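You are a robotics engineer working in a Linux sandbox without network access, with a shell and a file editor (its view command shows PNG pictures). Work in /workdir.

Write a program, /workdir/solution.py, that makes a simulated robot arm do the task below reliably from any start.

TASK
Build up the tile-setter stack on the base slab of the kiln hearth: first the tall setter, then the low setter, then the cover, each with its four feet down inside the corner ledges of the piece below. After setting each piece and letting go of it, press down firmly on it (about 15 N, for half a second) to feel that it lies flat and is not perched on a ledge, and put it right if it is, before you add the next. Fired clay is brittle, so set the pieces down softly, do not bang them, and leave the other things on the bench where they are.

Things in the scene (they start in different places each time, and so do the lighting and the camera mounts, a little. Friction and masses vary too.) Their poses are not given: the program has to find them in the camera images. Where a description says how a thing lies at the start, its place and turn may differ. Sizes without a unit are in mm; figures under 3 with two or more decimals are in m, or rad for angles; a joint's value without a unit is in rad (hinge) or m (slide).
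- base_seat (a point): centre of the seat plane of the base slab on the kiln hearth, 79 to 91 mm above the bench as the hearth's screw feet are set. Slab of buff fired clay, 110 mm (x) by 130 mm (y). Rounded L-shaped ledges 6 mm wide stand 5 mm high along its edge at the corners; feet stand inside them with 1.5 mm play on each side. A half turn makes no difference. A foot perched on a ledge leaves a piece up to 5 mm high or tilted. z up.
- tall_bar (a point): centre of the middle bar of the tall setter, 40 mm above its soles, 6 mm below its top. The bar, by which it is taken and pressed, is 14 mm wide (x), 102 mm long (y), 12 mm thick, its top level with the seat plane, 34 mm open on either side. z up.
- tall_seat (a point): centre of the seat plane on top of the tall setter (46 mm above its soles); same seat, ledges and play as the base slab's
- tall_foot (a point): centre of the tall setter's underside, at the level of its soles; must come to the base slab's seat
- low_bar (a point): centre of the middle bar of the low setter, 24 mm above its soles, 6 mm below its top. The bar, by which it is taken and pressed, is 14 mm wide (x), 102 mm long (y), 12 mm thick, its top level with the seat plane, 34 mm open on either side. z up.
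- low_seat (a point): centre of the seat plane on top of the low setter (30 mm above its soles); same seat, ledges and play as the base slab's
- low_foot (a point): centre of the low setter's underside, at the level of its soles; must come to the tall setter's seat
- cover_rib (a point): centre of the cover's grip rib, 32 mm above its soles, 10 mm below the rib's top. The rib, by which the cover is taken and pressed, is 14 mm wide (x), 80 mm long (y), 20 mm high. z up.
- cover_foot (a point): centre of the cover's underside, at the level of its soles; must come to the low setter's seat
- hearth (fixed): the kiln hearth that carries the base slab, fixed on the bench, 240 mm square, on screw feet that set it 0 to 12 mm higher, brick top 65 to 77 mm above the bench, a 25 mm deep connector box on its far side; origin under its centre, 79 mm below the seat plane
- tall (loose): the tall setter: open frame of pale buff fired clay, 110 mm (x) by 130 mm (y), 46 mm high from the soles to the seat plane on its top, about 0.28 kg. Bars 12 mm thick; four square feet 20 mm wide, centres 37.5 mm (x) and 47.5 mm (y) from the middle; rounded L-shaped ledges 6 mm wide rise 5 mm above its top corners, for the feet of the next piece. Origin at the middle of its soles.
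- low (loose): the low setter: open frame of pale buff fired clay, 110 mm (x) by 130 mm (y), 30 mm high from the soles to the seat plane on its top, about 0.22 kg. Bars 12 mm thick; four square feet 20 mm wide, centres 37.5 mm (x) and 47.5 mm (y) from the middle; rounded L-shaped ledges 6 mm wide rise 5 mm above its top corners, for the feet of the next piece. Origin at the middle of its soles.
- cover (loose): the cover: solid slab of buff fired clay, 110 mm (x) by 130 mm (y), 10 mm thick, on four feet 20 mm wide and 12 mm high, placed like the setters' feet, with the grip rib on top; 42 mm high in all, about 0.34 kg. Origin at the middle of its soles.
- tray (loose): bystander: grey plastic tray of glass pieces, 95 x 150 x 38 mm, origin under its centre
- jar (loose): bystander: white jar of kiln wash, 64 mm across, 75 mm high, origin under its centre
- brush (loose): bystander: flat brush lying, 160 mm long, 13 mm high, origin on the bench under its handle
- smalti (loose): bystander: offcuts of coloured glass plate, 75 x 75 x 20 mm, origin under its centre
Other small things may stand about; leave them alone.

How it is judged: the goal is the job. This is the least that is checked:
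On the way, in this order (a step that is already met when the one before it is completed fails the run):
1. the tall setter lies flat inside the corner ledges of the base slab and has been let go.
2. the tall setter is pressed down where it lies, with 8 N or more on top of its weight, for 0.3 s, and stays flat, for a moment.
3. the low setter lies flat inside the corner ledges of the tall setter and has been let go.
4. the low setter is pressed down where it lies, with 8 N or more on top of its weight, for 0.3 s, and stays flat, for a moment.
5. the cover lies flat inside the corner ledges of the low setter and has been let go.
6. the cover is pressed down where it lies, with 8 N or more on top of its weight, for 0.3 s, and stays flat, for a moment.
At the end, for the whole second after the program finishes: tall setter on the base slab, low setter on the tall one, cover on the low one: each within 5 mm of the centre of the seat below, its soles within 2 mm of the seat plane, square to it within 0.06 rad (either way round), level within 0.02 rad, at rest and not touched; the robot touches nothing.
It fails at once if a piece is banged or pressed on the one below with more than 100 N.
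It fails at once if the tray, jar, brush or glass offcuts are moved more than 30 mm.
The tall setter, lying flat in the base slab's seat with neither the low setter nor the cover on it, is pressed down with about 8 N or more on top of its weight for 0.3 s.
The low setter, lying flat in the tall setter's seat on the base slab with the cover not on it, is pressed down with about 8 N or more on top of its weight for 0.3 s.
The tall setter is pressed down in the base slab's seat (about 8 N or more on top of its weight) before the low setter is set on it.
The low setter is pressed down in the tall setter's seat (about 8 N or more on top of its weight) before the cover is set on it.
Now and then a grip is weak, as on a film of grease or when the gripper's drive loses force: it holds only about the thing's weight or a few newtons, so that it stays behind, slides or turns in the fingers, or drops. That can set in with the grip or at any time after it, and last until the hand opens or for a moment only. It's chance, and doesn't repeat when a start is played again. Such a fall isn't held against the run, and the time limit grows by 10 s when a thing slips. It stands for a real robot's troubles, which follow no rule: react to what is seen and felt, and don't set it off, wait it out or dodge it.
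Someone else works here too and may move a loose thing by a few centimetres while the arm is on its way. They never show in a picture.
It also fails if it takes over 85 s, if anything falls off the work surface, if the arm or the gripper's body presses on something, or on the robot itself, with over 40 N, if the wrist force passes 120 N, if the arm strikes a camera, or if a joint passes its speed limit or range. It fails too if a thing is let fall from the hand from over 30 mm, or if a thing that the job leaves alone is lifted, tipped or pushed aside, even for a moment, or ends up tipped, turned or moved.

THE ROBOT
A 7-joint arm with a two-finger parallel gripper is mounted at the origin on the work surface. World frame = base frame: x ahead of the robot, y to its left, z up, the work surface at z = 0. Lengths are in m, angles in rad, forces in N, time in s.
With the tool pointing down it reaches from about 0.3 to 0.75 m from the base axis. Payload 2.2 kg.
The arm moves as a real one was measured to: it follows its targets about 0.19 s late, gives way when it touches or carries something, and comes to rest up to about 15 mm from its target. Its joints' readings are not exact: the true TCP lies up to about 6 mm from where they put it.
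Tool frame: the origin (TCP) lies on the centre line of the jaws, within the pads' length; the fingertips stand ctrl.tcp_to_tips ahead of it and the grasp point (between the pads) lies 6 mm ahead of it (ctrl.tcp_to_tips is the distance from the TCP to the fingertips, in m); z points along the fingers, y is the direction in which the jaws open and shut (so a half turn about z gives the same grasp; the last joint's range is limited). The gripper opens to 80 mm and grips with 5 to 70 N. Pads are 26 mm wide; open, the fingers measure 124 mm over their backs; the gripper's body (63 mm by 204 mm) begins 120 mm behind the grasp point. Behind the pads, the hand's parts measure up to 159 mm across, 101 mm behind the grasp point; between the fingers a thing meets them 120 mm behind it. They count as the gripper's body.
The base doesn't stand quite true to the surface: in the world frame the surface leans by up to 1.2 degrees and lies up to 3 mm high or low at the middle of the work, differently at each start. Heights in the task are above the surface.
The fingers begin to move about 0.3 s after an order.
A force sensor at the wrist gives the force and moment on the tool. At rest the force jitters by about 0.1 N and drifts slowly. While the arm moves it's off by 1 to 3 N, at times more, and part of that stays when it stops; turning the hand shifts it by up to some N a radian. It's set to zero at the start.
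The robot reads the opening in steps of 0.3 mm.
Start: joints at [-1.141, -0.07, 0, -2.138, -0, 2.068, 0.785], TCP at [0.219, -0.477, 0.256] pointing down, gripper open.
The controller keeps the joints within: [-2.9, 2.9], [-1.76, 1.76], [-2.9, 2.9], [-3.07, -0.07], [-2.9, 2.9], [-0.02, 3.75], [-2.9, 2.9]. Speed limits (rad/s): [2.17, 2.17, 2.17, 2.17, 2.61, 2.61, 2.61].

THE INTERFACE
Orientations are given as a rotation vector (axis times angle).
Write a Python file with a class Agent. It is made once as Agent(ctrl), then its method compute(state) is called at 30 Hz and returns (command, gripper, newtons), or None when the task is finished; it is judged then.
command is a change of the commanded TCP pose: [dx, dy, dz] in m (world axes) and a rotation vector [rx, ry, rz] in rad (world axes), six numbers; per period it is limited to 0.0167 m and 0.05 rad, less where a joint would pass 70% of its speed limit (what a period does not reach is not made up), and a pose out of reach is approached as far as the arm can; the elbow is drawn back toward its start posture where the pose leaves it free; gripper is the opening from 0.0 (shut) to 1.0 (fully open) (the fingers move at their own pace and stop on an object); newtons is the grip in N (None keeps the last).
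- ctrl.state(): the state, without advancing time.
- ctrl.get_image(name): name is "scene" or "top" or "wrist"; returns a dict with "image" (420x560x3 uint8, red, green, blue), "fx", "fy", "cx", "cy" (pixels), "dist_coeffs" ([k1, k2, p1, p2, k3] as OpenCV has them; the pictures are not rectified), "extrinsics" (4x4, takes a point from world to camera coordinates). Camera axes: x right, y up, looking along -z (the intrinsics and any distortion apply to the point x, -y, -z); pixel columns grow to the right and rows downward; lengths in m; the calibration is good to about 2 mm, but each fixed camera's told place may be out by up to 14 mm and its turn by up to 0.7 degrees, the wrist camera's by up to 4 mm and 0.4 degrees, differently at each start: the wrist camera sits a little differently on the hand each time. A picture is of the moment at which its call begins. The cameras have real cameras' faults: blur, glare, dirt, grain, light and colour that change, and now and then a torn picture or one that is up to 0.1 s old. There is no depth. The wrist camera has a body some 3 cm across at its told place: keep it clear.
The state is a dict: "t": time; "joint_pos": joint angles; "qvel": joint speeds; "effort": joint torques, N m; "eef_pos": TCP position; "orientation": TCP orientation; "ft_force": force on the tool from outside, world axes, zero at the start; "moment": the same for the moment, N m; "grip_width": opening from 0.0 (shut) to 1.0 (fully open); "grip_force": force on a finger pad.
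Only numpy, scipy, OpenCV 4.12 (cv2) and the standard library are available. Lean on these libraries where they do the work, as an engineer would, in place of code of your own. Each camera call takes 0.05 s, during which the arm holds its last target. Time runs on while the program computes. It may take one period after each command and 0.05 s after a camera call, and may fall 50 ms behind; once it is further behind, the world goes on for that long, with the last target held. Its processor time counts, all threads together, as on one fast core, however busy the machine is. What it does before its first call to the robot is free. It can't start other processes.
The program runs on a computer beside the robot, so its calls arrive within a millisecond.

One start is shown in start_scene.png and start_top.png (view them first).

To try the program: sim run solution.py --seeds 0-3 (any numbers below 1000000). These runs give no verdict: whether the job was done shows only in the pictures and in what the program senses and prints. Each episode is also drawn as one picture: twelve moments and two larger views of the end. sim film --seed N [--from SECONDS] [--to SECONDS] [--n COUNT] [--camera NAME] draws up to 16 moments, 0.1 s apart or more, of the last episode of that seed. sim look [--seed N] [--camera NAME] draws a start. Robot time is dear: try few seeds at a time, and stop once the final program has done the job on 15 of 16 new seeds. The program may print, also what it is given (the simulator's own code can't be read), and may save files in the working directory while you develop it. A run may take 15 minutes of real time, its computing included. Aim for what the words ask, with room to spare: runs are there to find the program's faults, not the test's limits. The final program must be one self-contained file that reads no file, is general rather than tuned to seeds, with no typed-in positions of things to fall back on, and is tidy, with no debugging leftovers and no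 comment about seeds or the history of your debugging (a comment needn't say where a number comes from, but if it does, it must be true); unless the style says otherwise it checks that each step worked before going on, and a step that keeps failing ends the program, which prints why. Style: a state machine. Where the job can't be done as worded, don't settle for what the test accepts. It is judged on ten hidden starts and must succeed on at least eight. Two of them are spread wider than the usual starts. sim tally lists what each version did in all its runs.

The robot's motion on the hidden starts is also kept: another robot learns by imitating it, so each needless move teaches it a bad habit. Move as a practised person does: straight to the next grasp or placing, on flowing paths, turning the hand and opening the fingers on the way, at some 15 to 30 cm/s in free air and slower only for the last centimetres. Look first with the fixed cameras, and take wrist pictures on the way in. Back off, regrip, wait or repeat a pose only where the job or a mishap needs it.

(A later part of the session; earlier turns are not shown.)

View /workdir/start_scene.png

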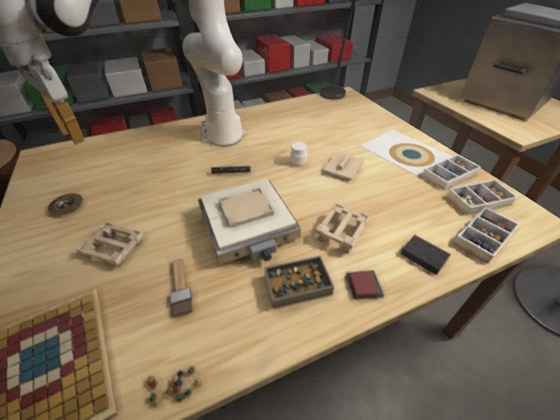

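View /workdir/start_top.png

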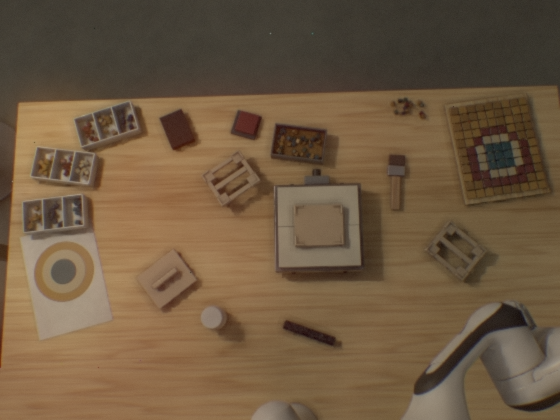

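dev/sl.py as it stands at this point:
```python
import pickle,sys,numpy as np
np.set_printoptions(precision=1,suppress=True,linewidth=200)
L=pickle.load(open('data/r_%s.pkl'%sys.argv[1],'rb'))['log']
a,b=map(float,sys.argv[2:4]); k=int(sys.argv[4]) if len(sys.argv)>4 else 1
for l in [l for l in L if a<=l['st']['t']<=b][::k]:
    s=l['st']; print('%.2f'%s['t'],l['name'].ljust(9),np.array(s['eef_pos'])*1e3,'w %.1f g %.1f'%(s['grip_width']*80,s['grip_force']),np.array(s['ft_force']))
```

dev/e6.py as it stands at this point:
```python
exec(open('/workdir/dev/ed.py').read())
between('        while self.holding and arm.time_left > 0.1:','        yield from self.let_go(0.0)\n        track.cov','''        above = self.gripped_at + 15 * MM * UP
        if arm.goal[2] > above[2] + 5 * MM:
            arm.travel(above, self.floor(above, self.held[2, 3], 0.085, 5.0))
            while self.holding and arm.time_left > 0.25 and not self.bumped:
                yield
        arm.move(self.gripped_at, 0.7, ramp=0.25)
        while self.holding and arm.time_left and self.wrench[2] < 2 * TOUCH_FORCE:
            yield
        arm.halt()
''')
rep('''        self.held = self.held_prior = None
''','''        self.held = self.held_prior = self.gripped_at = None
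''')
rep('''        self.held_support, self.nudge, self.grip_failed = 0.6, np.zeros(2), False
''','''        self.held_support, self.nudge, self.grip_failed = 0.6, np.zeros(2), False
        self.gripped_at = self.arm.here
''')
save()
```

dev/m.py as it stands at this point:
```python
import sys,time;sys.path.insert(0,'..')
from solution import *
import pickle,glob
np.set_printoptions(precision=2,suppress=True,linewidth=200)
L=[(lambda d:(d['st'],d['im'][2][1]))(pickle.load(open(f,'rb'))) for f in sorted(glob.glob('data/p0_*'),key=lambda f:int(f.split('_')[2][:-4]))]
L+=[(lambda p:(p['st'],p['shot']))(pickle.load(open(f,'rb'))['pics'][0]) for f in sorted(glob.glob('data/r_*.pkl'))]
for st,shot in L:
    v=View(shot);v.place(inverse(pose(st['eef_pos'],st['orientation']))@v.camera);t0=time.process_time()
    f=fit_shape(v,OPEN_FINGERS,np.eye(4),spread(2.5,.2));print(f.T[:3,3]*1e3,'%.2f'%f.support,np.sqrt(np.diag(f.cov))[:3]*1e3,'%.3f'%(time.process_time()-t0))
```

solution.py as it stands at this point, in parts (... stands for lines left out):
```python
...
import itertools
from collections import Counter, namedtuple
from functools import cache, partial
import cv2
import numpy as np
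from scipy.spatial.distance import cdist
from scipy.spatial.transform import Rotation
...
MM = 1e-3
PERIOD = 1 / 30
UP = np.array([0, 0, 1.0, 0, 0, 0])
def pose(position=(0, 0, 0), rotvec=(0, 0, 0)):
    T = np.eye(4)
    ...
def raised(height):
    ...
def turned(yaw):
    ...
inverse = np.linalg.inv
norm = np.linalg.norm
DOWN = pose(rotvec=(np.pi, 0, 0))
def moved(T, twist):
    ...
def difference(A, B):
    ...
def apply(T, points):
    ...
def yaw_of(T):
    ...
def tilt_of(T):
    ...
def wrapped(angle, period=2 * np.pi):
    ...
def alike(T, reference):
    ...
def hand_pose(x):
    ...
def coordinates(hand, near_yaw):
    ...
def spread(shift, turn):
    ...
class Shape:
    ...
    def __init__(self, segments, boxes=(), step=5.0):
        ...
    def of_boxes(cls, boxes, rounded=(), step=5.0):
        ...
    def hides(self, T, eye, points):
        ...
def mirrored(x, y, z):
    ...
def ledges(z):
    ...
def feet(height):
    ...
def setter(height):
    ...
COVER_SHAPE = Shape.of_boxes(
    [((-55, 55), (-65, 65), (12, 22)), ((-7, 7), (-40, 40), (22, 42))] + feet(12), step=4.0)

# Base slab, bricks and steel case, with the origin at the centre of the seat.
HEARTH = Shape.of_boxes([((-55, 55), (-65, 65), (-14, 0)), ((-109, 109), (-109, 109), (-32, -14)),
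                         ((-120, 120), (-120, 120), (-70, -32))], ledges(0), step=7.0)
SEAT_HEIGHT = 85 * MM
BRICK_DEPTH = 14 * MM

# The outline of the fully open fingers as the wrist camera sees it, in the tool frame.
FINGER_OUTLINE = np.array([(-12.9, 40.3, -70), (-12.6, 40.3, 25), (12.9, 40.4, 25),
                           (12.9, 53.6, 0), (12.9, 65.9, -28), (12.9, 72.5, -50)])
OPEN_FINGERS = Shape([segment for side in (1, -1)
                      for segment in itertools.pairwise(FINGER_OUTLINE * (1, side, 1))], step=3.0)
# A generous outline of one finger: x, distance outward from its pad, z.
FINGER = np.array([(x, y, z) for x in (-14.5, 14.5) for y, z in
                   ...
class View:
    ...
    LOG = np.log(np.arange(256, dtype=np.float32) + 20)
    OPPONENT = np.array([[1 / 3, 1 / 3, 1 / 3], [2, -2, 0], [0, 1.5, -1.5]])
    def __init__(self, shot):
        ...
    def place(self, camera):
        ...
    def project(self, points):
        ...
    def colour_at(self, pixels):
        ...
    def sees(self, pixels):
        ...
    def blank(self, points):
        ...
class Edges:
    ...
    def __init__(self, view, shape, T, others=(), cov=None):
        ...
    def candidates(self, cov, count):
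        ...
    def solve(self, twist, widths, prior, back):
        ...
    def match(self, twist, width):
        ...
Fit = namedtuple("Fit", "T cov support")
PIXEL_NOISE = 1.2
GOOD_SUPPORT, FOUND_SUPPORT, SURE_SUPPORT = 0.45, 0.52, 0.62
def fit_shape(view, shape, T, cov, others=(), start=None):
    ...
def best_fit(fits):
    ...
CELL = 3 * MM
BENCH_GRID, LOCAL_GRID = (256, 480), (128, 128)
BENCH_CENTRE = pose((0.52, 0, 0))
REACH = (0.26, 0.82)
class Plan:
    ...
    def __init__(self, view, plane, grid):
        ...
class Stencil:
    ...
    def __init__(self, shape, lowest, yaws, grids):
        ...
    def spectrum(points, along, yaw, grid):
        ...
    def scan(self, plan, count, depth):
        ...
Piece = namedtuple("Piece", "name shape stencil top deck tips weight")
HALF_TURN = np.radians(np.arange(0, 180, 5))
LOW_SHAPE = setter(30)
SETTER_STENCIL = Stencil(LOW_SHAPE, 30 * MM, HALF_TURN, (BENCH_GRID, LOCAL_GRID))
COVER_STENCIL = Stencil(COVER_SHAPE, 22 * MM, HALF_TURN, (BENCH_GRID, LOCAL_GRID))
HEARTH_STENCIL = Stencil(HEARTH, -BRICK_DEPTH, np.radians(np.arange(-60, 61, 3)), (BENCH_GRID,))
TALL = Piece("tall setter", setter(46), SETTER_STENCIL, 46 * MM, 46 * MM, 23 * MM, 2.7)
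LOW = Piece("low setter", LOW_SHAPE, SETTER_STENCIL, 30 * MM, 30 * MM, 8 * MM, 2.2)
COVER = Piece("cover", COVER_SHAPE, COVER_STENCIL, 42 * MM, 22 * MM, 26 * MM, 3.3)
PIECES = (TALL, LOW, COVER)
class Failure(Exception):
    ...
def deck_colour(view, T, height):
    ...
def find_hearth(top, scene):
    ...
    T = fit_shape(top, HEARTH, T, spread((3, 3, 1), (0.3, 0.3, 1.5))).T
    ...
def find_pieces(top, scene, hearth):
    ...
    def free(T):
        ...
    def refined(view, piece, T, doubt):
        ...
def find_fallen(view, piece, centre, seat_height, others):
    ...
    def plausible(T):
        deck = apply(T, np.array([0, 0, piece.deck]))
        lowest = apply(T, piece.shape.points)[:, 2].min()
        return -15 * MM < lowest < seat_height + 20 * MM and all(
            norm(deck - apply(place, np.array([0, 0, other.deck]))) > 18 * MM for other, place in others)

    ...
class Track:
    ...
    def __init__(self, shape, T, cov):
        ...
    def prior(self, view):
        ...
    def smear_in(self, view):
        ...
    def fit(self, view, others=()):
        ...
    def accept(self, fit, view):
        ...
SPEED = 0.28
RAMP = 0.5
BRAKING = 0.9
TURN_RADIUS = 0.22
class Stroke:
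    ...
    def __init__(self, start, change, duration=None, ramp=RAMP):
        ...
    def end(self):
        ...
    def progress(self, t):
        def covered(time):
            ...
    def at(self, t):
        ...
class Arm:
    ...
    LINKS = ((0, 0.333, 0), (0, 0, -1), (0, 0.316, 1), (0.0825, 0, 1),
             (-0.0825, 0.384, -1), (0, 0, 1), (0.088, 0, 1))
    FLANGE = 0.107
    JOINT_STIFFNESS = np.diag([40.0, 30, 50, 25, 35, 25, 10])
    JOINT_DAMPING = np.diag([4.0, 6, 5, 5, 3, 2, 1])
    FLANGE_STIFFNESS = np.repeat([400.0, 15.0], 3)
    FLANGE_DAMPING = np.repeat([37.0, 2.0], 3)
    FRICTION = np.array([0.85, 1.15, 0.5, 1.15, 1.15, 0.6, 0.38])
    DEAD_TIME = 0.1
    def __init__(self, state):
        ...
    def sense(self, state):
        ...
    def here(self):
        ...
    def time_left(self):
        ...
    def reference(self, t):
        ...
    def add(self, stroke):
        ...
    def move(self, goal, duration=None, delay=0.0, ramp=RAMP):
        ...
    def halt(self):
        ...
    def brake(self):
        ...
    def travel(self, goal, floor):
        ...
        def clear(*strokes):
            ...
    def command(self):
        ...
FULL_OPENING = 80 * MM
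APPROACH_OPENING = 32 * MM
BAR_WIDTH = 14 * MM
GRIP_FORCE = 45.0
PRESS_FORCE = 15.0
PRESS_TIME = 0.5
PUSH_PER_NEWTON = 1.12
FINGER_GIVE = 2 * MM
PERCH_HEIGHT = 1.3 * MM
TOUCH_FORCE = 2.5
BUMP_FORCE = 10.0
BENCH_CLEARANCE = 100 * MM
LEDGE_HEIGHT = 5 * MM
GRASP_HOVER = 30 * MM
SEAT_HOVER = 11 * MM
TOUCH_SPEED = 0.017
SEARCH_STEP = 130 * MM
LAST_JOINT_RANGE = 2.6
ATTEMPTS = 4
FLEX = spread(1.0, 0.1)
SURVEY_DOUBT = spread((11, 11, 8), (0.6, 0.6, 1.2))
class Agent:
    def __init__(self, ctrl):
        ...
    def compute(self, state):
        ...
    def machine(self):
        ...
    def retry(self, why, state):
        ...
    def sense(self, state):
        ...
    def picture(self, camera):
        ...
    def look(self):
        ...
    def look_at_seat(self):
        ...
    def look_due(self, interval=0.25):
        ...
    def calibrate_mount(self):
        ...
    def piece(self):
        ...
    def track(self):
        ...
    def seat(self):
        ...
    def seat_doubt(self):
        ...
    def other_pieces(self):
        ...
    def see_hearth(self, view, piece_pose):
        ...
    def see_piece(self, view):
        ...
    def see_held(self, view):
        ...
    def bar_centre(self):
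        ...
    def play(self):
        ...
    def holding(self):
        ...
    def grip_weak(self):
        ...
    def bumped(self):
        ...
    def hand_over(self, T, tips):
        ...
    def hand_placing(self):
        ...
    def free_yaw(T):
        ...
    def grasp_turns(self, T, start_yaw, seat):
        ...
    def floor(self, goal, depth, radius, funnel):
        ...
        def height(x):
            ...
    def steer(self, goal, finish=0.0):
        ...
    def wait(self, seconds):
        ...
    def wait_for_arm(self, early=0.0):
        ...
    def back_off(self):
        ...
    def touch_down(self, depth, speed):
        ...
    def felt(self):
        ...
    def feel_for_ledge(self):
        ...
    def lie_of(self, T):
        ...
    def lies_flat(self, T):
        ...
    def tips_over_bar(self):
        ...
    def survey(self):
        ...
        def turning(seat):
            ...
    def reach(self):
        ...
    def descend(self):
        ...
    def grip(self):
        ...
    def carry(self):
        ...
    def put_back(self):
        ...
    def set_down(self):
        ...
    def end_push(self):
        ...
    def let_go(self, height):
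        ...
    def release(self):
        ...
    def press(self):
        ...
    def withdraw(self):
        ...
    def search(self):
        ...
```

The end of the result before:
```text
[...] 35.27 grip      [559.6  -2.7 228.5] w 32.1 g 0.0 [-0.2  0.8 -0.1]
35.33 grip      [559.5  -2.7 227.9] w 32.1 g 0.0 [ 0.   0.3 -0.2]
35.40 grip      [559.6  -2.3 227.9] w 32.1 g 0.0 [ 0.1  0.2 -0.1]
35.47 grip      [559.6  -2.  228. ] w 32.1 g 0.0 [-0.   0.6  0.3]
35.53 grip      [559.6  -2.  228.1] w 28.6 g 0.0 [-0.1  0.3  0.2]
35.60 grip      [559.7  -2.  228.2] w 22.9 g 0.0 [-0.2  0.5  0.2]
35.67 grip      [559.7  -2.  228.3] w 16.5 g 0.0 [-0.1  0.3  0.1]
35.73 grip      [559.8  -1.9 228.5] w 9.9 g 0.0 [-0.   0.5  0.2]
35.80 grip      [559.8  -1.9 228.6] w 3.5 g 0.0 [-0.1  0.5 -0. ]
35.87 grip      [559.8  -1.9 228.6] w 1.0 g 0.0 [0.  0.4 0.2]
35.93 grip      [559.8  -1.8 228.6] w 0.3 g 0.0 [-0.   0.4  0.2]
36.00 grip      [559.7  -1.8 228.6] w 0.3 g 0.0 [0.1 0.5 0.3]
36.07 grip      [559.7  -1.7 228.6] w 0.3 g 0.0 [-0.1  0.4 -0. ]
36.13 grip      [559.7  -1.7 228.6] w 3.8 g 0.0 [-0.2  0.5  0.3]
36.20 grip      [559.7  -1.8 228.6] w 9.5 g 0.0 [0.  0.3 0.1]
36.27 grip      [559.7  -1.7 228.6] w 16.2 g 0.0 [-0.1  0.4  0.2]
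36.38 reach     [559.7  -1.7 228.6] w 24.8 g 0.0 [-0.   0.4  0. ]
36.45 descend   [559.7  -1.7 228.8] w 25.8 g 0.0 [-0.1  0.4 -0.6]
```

```bash
cd /workdir && sed -i 's/lowest < seat_height + 20 \* MM and all(/lowest < seat_height + LEDGE_HEIGHT + 4 * MM and all(/' solution.py && python3 - <<'EOF'
exec(open('/workdir/dev/ed.py').read())
rep('LEDGE_HEIGHT = 5 * MM\n','')
rep('BRICK_DEPTH = 14 * MM\n','BRICK_DEPTH = 14 * MM\nLEDGE_HEIGHT = 5 * MM\n')
save()
EOF
cd dev; cat k.py probe0.py; python3 - <<'EOF'
import glob,pickle,numpy as np
for f in sorted(glob.glob('data/r_*.pkl')):
    try: L=pickle.load(open(f,'rb'))['log']
    except Exception as e: print(f,'bad'); continue
    t0=None;out=[];flag=False;n=0
    for l in L:
        s=l['st']
        if l['name'] in('grip',) and s['grip_force']>40 and t0 is None: t0=s['t'];flag=False;n+=1
        if l['name'] in('release','reach','search','descend'): t0=None
        if t0 and not flag and s['grip_force']<36 and s['grip_width']*80<13.5 and l['name']!='release': out.append('%.2f'%(s['t']-t0));flag=True
    print(f,n,out)
EOF
```

View /workdir/start_top.png

```text
import sys,time;sys.path.insert(0,'..')
t0=time.time()
from solution import *
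import solution as S
print('import',time.time()-t0)
import pickle,glob
np.set_printoptions(precision=3,suppress=True,linewidth=200)
fs=sorted(glob.glob('data/p0_*'),key=lambda f:int(f.split('_')[2][:-4]))
src=open('../solution.py').read().replace("    tall = int(","    print('   ',np.array(support).ravel(),'margin %.3f'%abs(support[0][0]+support[1][1]-support[1][0]-support[0][1]),np.array(sorted([c[0] for c in covers])[::-1][:3]))\n    tall = int(")
exec(src[src.index('def find_pieces'):src.index('class Track')])
for f in fs[int(sys.argv[1]) if len(sys.argv)>1 else 0:]:
    d=pickle.load(open(f,'rb'))
    for k in (0,3):
        t0=time.process_time(); top,scene=View(d['im'][k][1]),View(d['im'][k+1][1]);e=scene.eye
        h=find_hearth(top,scene);P=find_pieces(top,scene,h)
        print(f[5:],'%.2f'%(time.process_time()-t0),(scene.eye-e)*1e3,*[np.r_[T[:2,3],yaw_of(T)] for T in [h]+P])
import numpy as np, pickle, time, os
class Agent:
    def __init__(s, ctrl):
        s.c=ctrl; s.n=0
    def compute(s, st):
        d={'st':st,'im':[]}
        for n in ['top','scene','wrist','top','scene']:
            im=s.c.get_image(n); d['im'].append((n,im))
        k=len([f for f in os.listdir('/workdir/dev/data') if f.startswith('p0_')])
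        pickle.dump(d,open('/workdir/dev/data/p0_%d_%d.pkl'%(k,os.getpid()),'wb'))
        return None
data/r_12478.pkl 5 ['0.92', '2.35', '0.92']
data/r_21851.pkl 5 ['0.23', '0.17']
data/r_33458.pkl 3 []
data/r_34428.pkl 6 ['0.20']
data/r_37168.pkl 3 []
data/r_40546.pkl 4 ['0.17']
data/r_52347.pkl 5 ['1.27', '1.65', '1.68']
data/r_54379.pkl 4 ['0.20']
data/r_60033.pkl 3 ['3.88']
data/r_658.pkl 3 []
data/r_67677.pkl 3 []
data/r_70744.pkl 3 []
data/r_73644.pkl 3 []
data/r_80296.pkl 3 []
data/r_82417.pkl 1 ['1.94']
data/r_91198.pkl 4 ['0.20']
data/r_96612.pkl 1 ['1.68']
```

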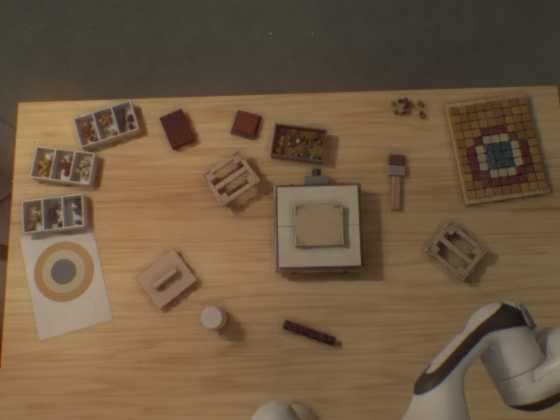

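```bash
cd /workdir; (cd dev; python3 sl.py 60033 27.5 29.2 2); sim run dev/probe0.py --seeds 100-123 | tail -1; cd dev; OMP_NUM_THREADS=1 python3 k.py 16 | cut -c1-200
```

```text
27.51 set_down  [534.4  -7.2 225.2] w 11.4 g 45.0 [ 0.1  0.6 -3.1]
27.57 set_down  [534.4  -6.3 225.2] w 11.4 g 45.0 [-0.   0.5 -3.1]
27.64 set_down  [534.4  -6.2 225.2] w 11.4 g 45.0 [-0.   0.6 -3. ]
27.71 set_down  [534.4  -6.9 225. ] w 11.4 g 45.0 [-0.5  0.3 -2.9]
27.77 set_down  [534.2  -7.7 224.2] w 11.4 g 45.0 [-0.2  0.5 -2.8]
27.84 set_down  [534.   -8.3 223.1] w 11.4 g 45.0 [-0.   0.4 -3.1]
27.91 set_down  [534.1  -8.3 221.9] w 11.4 g 45.0 [-0.1 -0.1 -2.7]
27.98 set_down  [534.4  -8.1 220.6] w 11.4 g 45.0 [-0.1  0.3 -3.1]
28.04 set_down  [534.3  -8.1 219.3] w 11.4 g 45.0 [-0.2  0.3 -3.1]
28.11 set_down  [533.9  -8.1 218.1] w 11.4 g 45.0 [-0.3  0.3 -3.2]
28.18 set_down  [533.6  -8.3 217. ] w 11.4 g 45.0 [-0.3  0.2 -2.6]
28.24 set_down  [533.4  -8.4 215.9] w 11.4 g 45.0 [-0.4  0.  -3. ]
28.31 set_down  [533.3  -8.4 214.7] w 11.4 g 45.0 [-0.1  0.  -3. ]
28.38 set_down  [533.3  -8.5 213.3] w 11.4 g 45.0 [-0.3  0.3 -3.1]
28.44 set_down  [533.4  -8.6 212.2] w 11.4 g 45.0 [-2.8  0.7  6. ]
28.51 set_down  [533.8  -8.6 212.3] w 11.8 g 21.5 [-0.3  0.2 -1.4]
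28.57 release   [533.8  -8.6 212.2] w 11.8 g 19.5 [-0.2  0.2 -0.8]
28.69 release   [533.8  -8.6 212.3] w 11.8 g 19.4 [-0.1  0.1 -0.8]
28.76 release   [533.8  -8.6 212.3] w 11.8 g 19.4 [-0.2  0.2 -0.8]
28.82 release   [533.8  -8.6 212.3] w 11.8 g 19.4 [-0.1  0.2 -0.7]
28.89 release   [533.8  -8.6 212.3] w 11.8 g 19.4 [-0.1  0.1 -0.7]
28.96 release   [533.8  -8.6 212.3] w 13.0 g 6.9 [-0.2  0.2 -0.3]
29.02 release   [533.8  -8.5 212.3] w 18.1 g 0.0 [0.1 0.  0.1]
29.09 release   [533.8  -8.5 212.2] w 23.5 g 0.0 [ 0.   0.3 -0. ]
29.16 release   [533.8  -8.6 212.3] w 25.4 g 0.0 [-0.1  0.1  0.1]
24 run
import 3.0957231521606445
    [1.355 1.387 1.372 1.278] margin 0.126 [ 0.182 -0.005 -0.03 ]
p0_16_17604.pkl 0.91 [ -8.042 -26.85   -0.996] [ 0.55  -0.058 -0.228] [0.374 0.401 2.614] [ 0.502 -0.438  1.114] [0.56  0.254 0.488]
    [1.349 1.411 1.38  1.289] margin 0.154 [ 0.178 -0.034 -0.035]
p0_16_17604.pkl 0.67 [ -8.358 -26.933  -0.927] [ 0.55  -0.058 -0.228] [0.374 0.4   2.613] [ 0.502 -0.438  1.113] [0.56  0.254 0.489]
    [1.214 1.343 1.342 1.382] margin 0.089 [ 0.184 -0.017 -0.02 ]
p0_17_17605.pkl 0.72 [-3.932 -4.677  0.492] [ 0.561 -0.059  0.047] [0.577 0.288 1.153] [ 0.449  0.414 -0.027] [ 0.468 -0.306  3.028]
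    [1.215 1.343 1.344 1.391] margin 0.081 [ 0.18  -0.02  -0.032]
p0_17_17605.pkl 0.70 [-4.009 -4.682  0.585] [ 0.561 -0.059  0.047] [0.577 0.288 1.153] [ 0.449  0.414 -0.026] [ 0.468 -0.307  3.029]
    [1.246 1.392 1.333 1.375] margin 0.104 [0.253 0.102 0.041]
p0_18_17610.pkl 0.75 [-5.519 38.356  0.998] [ 0.527 -0.042  0.182] [ 0.383 -0.448  0.372] [0.508 0.326 1.064] [0.69  0.229 2.47 ]
    [1.244 1.395 1.338 1.384] margin 0.105 [0.253 0.098 0.039]
p0_18_17610.pkl 0.72 [-5.504 38.383  0.999] [ 0.527 -0.042  0.182] [ 0.383 -0.448  0.372] [0.508 0.326 1.064] [0.69  0.229 2.47 ]
    [1.361 1.227 1.327 1.405] margin 0.212 [ 0.197 -0.03 ]
p0_19_17611.pkl 0.83 [23.786 13.365 -0.881] [ 0.533 -0.028 -0.103] [0.509 0.28  0.518] [0.67  0.219 2.654] [ 0.437 -0.294  0.336]
    [1.356 1.229 1.321 1.405] margin 0.211 [ 0.2   -0.033]
p0_19_17611.pkl 0.95 [23.751 13.367 -0.877] [ 0.533 -0.028 -0.103] [0.509 0.28  0.518] [0.67  0.219 2.653] [ 0.437 -0.294  0.336]
    [1.38  1.243 1.204 1.352] margin 0.285 [ 0.196 -0.028 -0.037]
p0_22_18718.pkl 0.99 [-26.064   5.765   0.868] [ 0.542 -0.023 -0.186] [0.37  0.319 1.847] [0.546 0.274 1.614] [ 0.536 -0.335  2.283]
    [1.378 1.332 1.205 1.351] margin 0.193 [ 0.191 -0.011 -0.03 ]
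p0_22_18718.pkl 0.87 [-25.957   5.785   0.874] [ 0.542 -0.023 -0.186] [0.37  0.319 1.848] [0.546 0.274 1.618] [ 0.536 -0.335  2.284]
    [1.375 1.209 1.249 1.289] margin 0.206 [0.176 0.049 0.012]
p0_20_18721.pkl 0.84 [29.706 20.234 -1.052] [ 0.562  0.013 -0.005] [0.677 0.283 1.915] [ 0.36  -0.243  0.07 ] [0.446 0.392 1.691]
    [1.375 1.21  1.252 1.294] margin 0.207 [ 0.175  0.015 -0.025]
p0_20_18721.pkl 0.89 [29.616 20.143 -1.018] [ 0.562  0.013 -0.005] [0.677 0.283 1.916] [ 0.36  -0.243  0.069] [0.446 0.392 1.691]
    [1.447 1.298 1.333 1.331] margin 0.147 [0.201 0.048 0.002]
p0_21_18724.pkl 0.72 [ 1.659 -3.085  0.421] [ 0.613 -0.129 -0.024] [0.507 0.286 2.797] [0.66  0.192 1.572] [ 0.389 -0.438  1.544]
    [1.451 1.291 1.33  1.336] margin 0.165 [0.197 0.052 0.002]
p0_21_18724.pkl 0.82 [ 1.798 -3.135  0.458] [ 0.613 -0.129 -0.024] [0.507 0.286 2.798] [0.66  0.192 1.572] [ 0.389 -0.438  1.545]
    [1.292 1.459 1.375 1.35 ] margin 0.191 [ 0.22  -0.017 -0.031]
p0_23_18727.pkl 0.82 [-16.194  -8.264   0.845] [ 0.545 -0.063  0.119] [ 0.5   -0.455  2.031] [0.421 0.304 2.012] [0.573 0.223 2.703]
    [1.288 1.457 1.373 1.344] margin 0.198 [ 0.223 -0.013 -0.029]
p0_23_18727.pkl 0.83 [-16.194  -8.141   0.834] [ 0.545 -0.063  0.118] [ 0.5   -0.455  2.031] [0.421 0.304 2.013] [0.573 0.223 2.705]
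    [1.252 1.158 1.31  1.393] margin 0.176 [ 0.193  0.011 -0.035]
p0_24_19521.pkl 0.86 [ 10.247 -12.194  -0.101] [ 0.554 -0.044 -0.079] [ 0.346 -0.344  1.166] [0.347 0.399 2.157] [0.639 0.189 0.826]
    [1.261 1.171 1.313 1.392] margin 0.169 [ 0.195  0.01  -0.033]
p0_24_19521.pkl 0.78 [ 10.234 -12.195  -0.107] [ 0.554 -0.044 -0.08 ] [ 0.346 -0.344  1.167] [0.347 0.399 2.157] [0.639 0.189 0.825]
    [1.215 1.369 1.32  1.262] margin 0.212 [0.245 0.06  0.005]
p0_26_19595.pkl 0.65 [ -5.195 -37.916   0.46 ] [ 0.535 -0.038 -0.083] [ 0.348 -0.307  1.349] [0.418 0.407 2.169] [0.573 0.252 2.454]
    [1.224 1.374 1.314 1.252] margin 0.212 [ 0.248  0.06  -0.001]
p0_26_19595.pkl 0.77 [ -4.924 -37.965   0.449] [ 0.535 -0.038 -0.083] [ 0.348 -0.307  1.349] [0.418 0.407 2.167] [0.573 0.252 2.454]
    [1.261 1.402 1.241 1.285] margin 0.097 [0.149 0.055 0.047]
p0_25_19621.pkl 0.79 [-35.919   1.877   1.241] [ 0.534 -0.045  0.006] [0.348 0.372 3.081] [0.578 0.315 0.877] [ 0.529 -0.311  3.07 ]
    [1.259 1.404 1.239 1.288] margin 0.095 [0.148 0.052 0.046]
p0_25_19621.pkl 0.86 [-35.991   1.835   1.232] [ 0.534 -0.045  0.006] [0.348 0.372 3.082] [0.578 0.315 0.877] [ 0.529 -0.311  3.07 ]
    [1.329 1.269 1.243 1.361] margin 0.179 [ 0.185 -0.018 -0.023]
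p0_27_19745.pkl 0.84 [  7.317 -18.677   0.339] [ 0.519 -0.089  0.07 ] [0.608 0.318 0.979] [0.369 0.358 2.391] [ 0.367 -0.44   1.206]
    [1.34  1.283 1.226 1.371] margin 0.202 [ 0.181 -0.019 -0.023]
p0_27_19745.pkl 0.85 [  7.173 -18.636   0.287] [ 0.519 -0.089  0.071] [0.608 0.318 0.976] [0.369 0.358 2.39 ] [ 0.367 -0.44   1.206]
    [1.169 1.315 1.12  1.154] margin 0.113 [ 0.239  0.118 -0.014]
p0_28_20576.pkl 0.83 [-5.716 22.657  0.057] [ 0.521 -0.001 -0.238] [ 0.405  0.456 -0.036] [0.635 0.306 0.078] [ 0.561 -0.259  1.84 ]
    [1.164 1.306 1.117 1.154] margin 0.106 [ 0.244  0.111 -0.006]
p0_28_20576.pkl 0.88 [-5.721 22.613  0.069] [ 0.521 -0.001 -0.238] [ 0.405  0.456 -0.033] [0.635 0.306 0.078] [ 0.561 -0.259  1.84 ]
    [1.392 1.231 1.357 1.514] margin 0.318 [ 0.213 -0.008 -0.023]
p0_29_20601.pkl 0.85 [20.45   8.838 -0.061] [ 0.527 -0.067  0.052] [0.568 0.233 1.653] [ 0.485 -0.298  1.379] [0.394 0.336 0.382]
    [1.393 1.238 1.352 1.514] margin 0.317 [ 0.212 -0.016 -0.024]
p0_29_20601.pkl 0.84 [20.479  8.867 -0.079] [ 0.527 -0.067  0.052] [0.568 0.233 1.654] [ 0.485 -0.298  1.379] [0.394 0.336 0.382]
    [1.332 1.213 1.419 1.48 ] margin 0.180 [0.238 0.116 0.008]
p0_30_20645.pkl 0.91 [ -0.976 -29.342  -1.293] [ 0.537 -0.089  0.104] [0.32  0.368 0.488] [ 0.506 -0.368  1.899] [0.637 0.215 2.673]
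    [1.421 1.484 1.332 1.212] margin 0.183 [ 0.234  0.114 -0.002]
p0_30_20645.pkl 0.89 [ -0.804 -29.389  -1.264] [ 0.537 -0.089  0.103] [0.32  0.368 0.488] [ 0.506 -0.368  1.899] [0.637 0.215 2.673]
    [1.433 1.352 1.16  1.383] margin 0.303 [0.223 0.097 0.08 ]
p0_31_20763.pkl 0.89 [-12.849  15.858   0.223] [ 0.544 -0.037  0.158] [0.553 0.203 1.186] [0.505 0.382 0.823] [ 0.516 -0.276  0.126]
    [1.428 1.439 1.151 1.385] margin 0.222 [0.22  0.096 0.073]
p0_31_20763.pkl 0.81 [-12.873  15.98    0.239] [ 0.544 -0.037  0.157] [0.553 0.203 1.187] [0.505 0.383 0.826] [ 0.516 -0.276  0.122]
    [1.446 1.445 1.279 1.45 ] margin 0.172 [0.22  0.089 0.029]
p0_32_21572.pkl 0.69 [ 0.38  11.596  0.164] [ 0.51  -0.001  0.219] [0.633 0.226 1.507] [0.446 0.282 1.916] [ 0.416 -0.386  3.059]
    [1.451 1.451 1.267 1.429] margin 0.163 [0.224 0.097 0.022]
p0_32_21572.pkl 0.72 [ 0.429 11.607  0.198] [ 0.51  -0.001  0.218] [0.633 0.226 1.507] [0.446 0.282 1.916] [ 0.416 -0.386  3.059]
    [1.331 1.337 1.336 1.373] margin 0.032 [0.258 0.066 0.006]
p0_33_21626.pkl 0.65 [ 4.598 13.74  -0.78 ] [ 0.55  -0.063 -0.085] [ 0.51  -0.445  2.855] [0.396 0.452 1.013] [0.531 0.357 2.392]
    [1.318 1.322 1.34  1.359] margin 0.015 [ 0.257  0.008 -0.065]
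p0_33_21626.pkl 0.79 [ 4.386 13.683 -0.812] [ 0.55  -0.063 -0.084] [ 0.51  -0.445  2.856] [0.396 0.452 1.012] [0.531 0.357 2.392]
    [1.161 1.36  1.216 1.218] margin 0.197 [ 0.134 -0.041 -0.059]
p0_34_21678.pkl 0.69 [-4.135 11.201  0.587] [ 0.557 -0.01  -0.147] [0.549 0.38  2.703] [ 0.38  -0.385  2.199] [0.336 0.422 1.764]
    [1.168 1.36  1.22  1.217] margin 0.195 [ 0.134 -0.054 -0.062]
p0_34_21678.pkl 0.61 [-4.078 11.204  0.587] [ 0.557 -0.01  -0.147] [0.549 0.38  2.703] [ 0.38  -0.385  2.199] [0.336 0.422 1.764]
    [1.286 1.362 1.22  1.195] margin 0.100 [ 0.286 -0.002 -0.011]
p0_35_21848.pkl 0.65 [15.45  20.913 -1.241] [ 0.561 -0.011 -0.172] [ 0.495 -0.419  1.544] [0.439 0.275 1.799] [0.636 0.197 2.199]
    [1.285 1.359 1.212 1.197] margin 0.089 [ 0.284 -0.004 -0.018]
p0_35_21848.pkl 0.68 [15.498 20.844 -1.236] [ 0.561 -0.011 -0.172] [ 0.495 -0.419  1.544] [0.439 0.275 1.799] [0.636 0.197 2.2  ]
    [1.373 1.394 1.24  1.4  ] margin 0.139 [ 0.168  0.002 -0.002]
p0_36_22517.pkl 0.86 [ -5.066 -10.357   1.234] [ 0.559 -0.096  0.082] [0.38  0.236 0.929] [0.526 0.118 0.026] [ 0.408 -0.439  2.612]
    [1.366 1.396 1.287 1.398] margin 0.081 [ 0.175 -0.005 -0.008]
p0_36_22517.pkl 1.47 [ -4.932 -10.303   1.269] [ 0.559 -0.096  0.083] [0.38  0.236 0.929] [0.526 0.118 0.022] [ 0.408 -0.439  2.613]
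    [1.327 1.328 1.183 1.299] margin 0.115 [ 0.199  0.056 -0.026]
p0_37_22573.pkl 0.73 [ -9.774 -24.502   0.204] [ 0.532 -0.076  0.034] [0.564 0.305 0.537] [0.359 0.248 1.804] [ 0.355 -0.424  1.894]
    [1.334 1.328 1.185 1.296] margin 0.118 [ 0.2    0.081 -0.033]
p0_37_22573.pkl 0.64 [ -9.551 -24.454   0.186] [ 0.532 -0.076  0.034] [0.563 0.305 0.536] [0.359 0.248 1.803] [ 0.355 -0.424  1.897]
    [1.15  1.301 1.365 1.413] margin 0.103 [ 0.179  0.007 -0.031]
p0_38_22576.pkl 0.81 [-27.379  -7.8     1.061] [ 0.537 -0.078 -0.152] [0.57  0.229 0.747] [0.531 0.412 3.062] [ 0.408 -0.451  1.26 ]
    [1.153 1.297 1.356 1.4  ] margin 0.099 [ 0.182  0.014 -0.024]
p0_38_22576.pkl 0.57 [-27.466  -7.664   1.137] [ 0.537 -0.078 -0.152] [0.57  0.229 0.747] [0.531 0.412 3.063] [ 0.408 -0.451  1.26 ]
    [1.249 1.296 1.246 1.092] margin 0.201 [0.169 0.077 0.069]
p0_39_22838.pkl 0.56 [13.594 10.77  -0.217] [ 0.558 -0.068 -0.149] [ 0.354 -0.301  1.271] [0.658 0.178 1.355] [0.337 0.327 0.661]
    [1.25  1.301 1.237 1.087] margin 0.201 [0.179 0.064 0.031]
p0_39_22838.pkl 0.63 [13.438 10.669 -0.247] [ 0.558 -0.068 -0.15 ] [ 0.354 -0.301  1.272] [0.658 0.178 1.355] [0.337 0.327 0.66 ]
```

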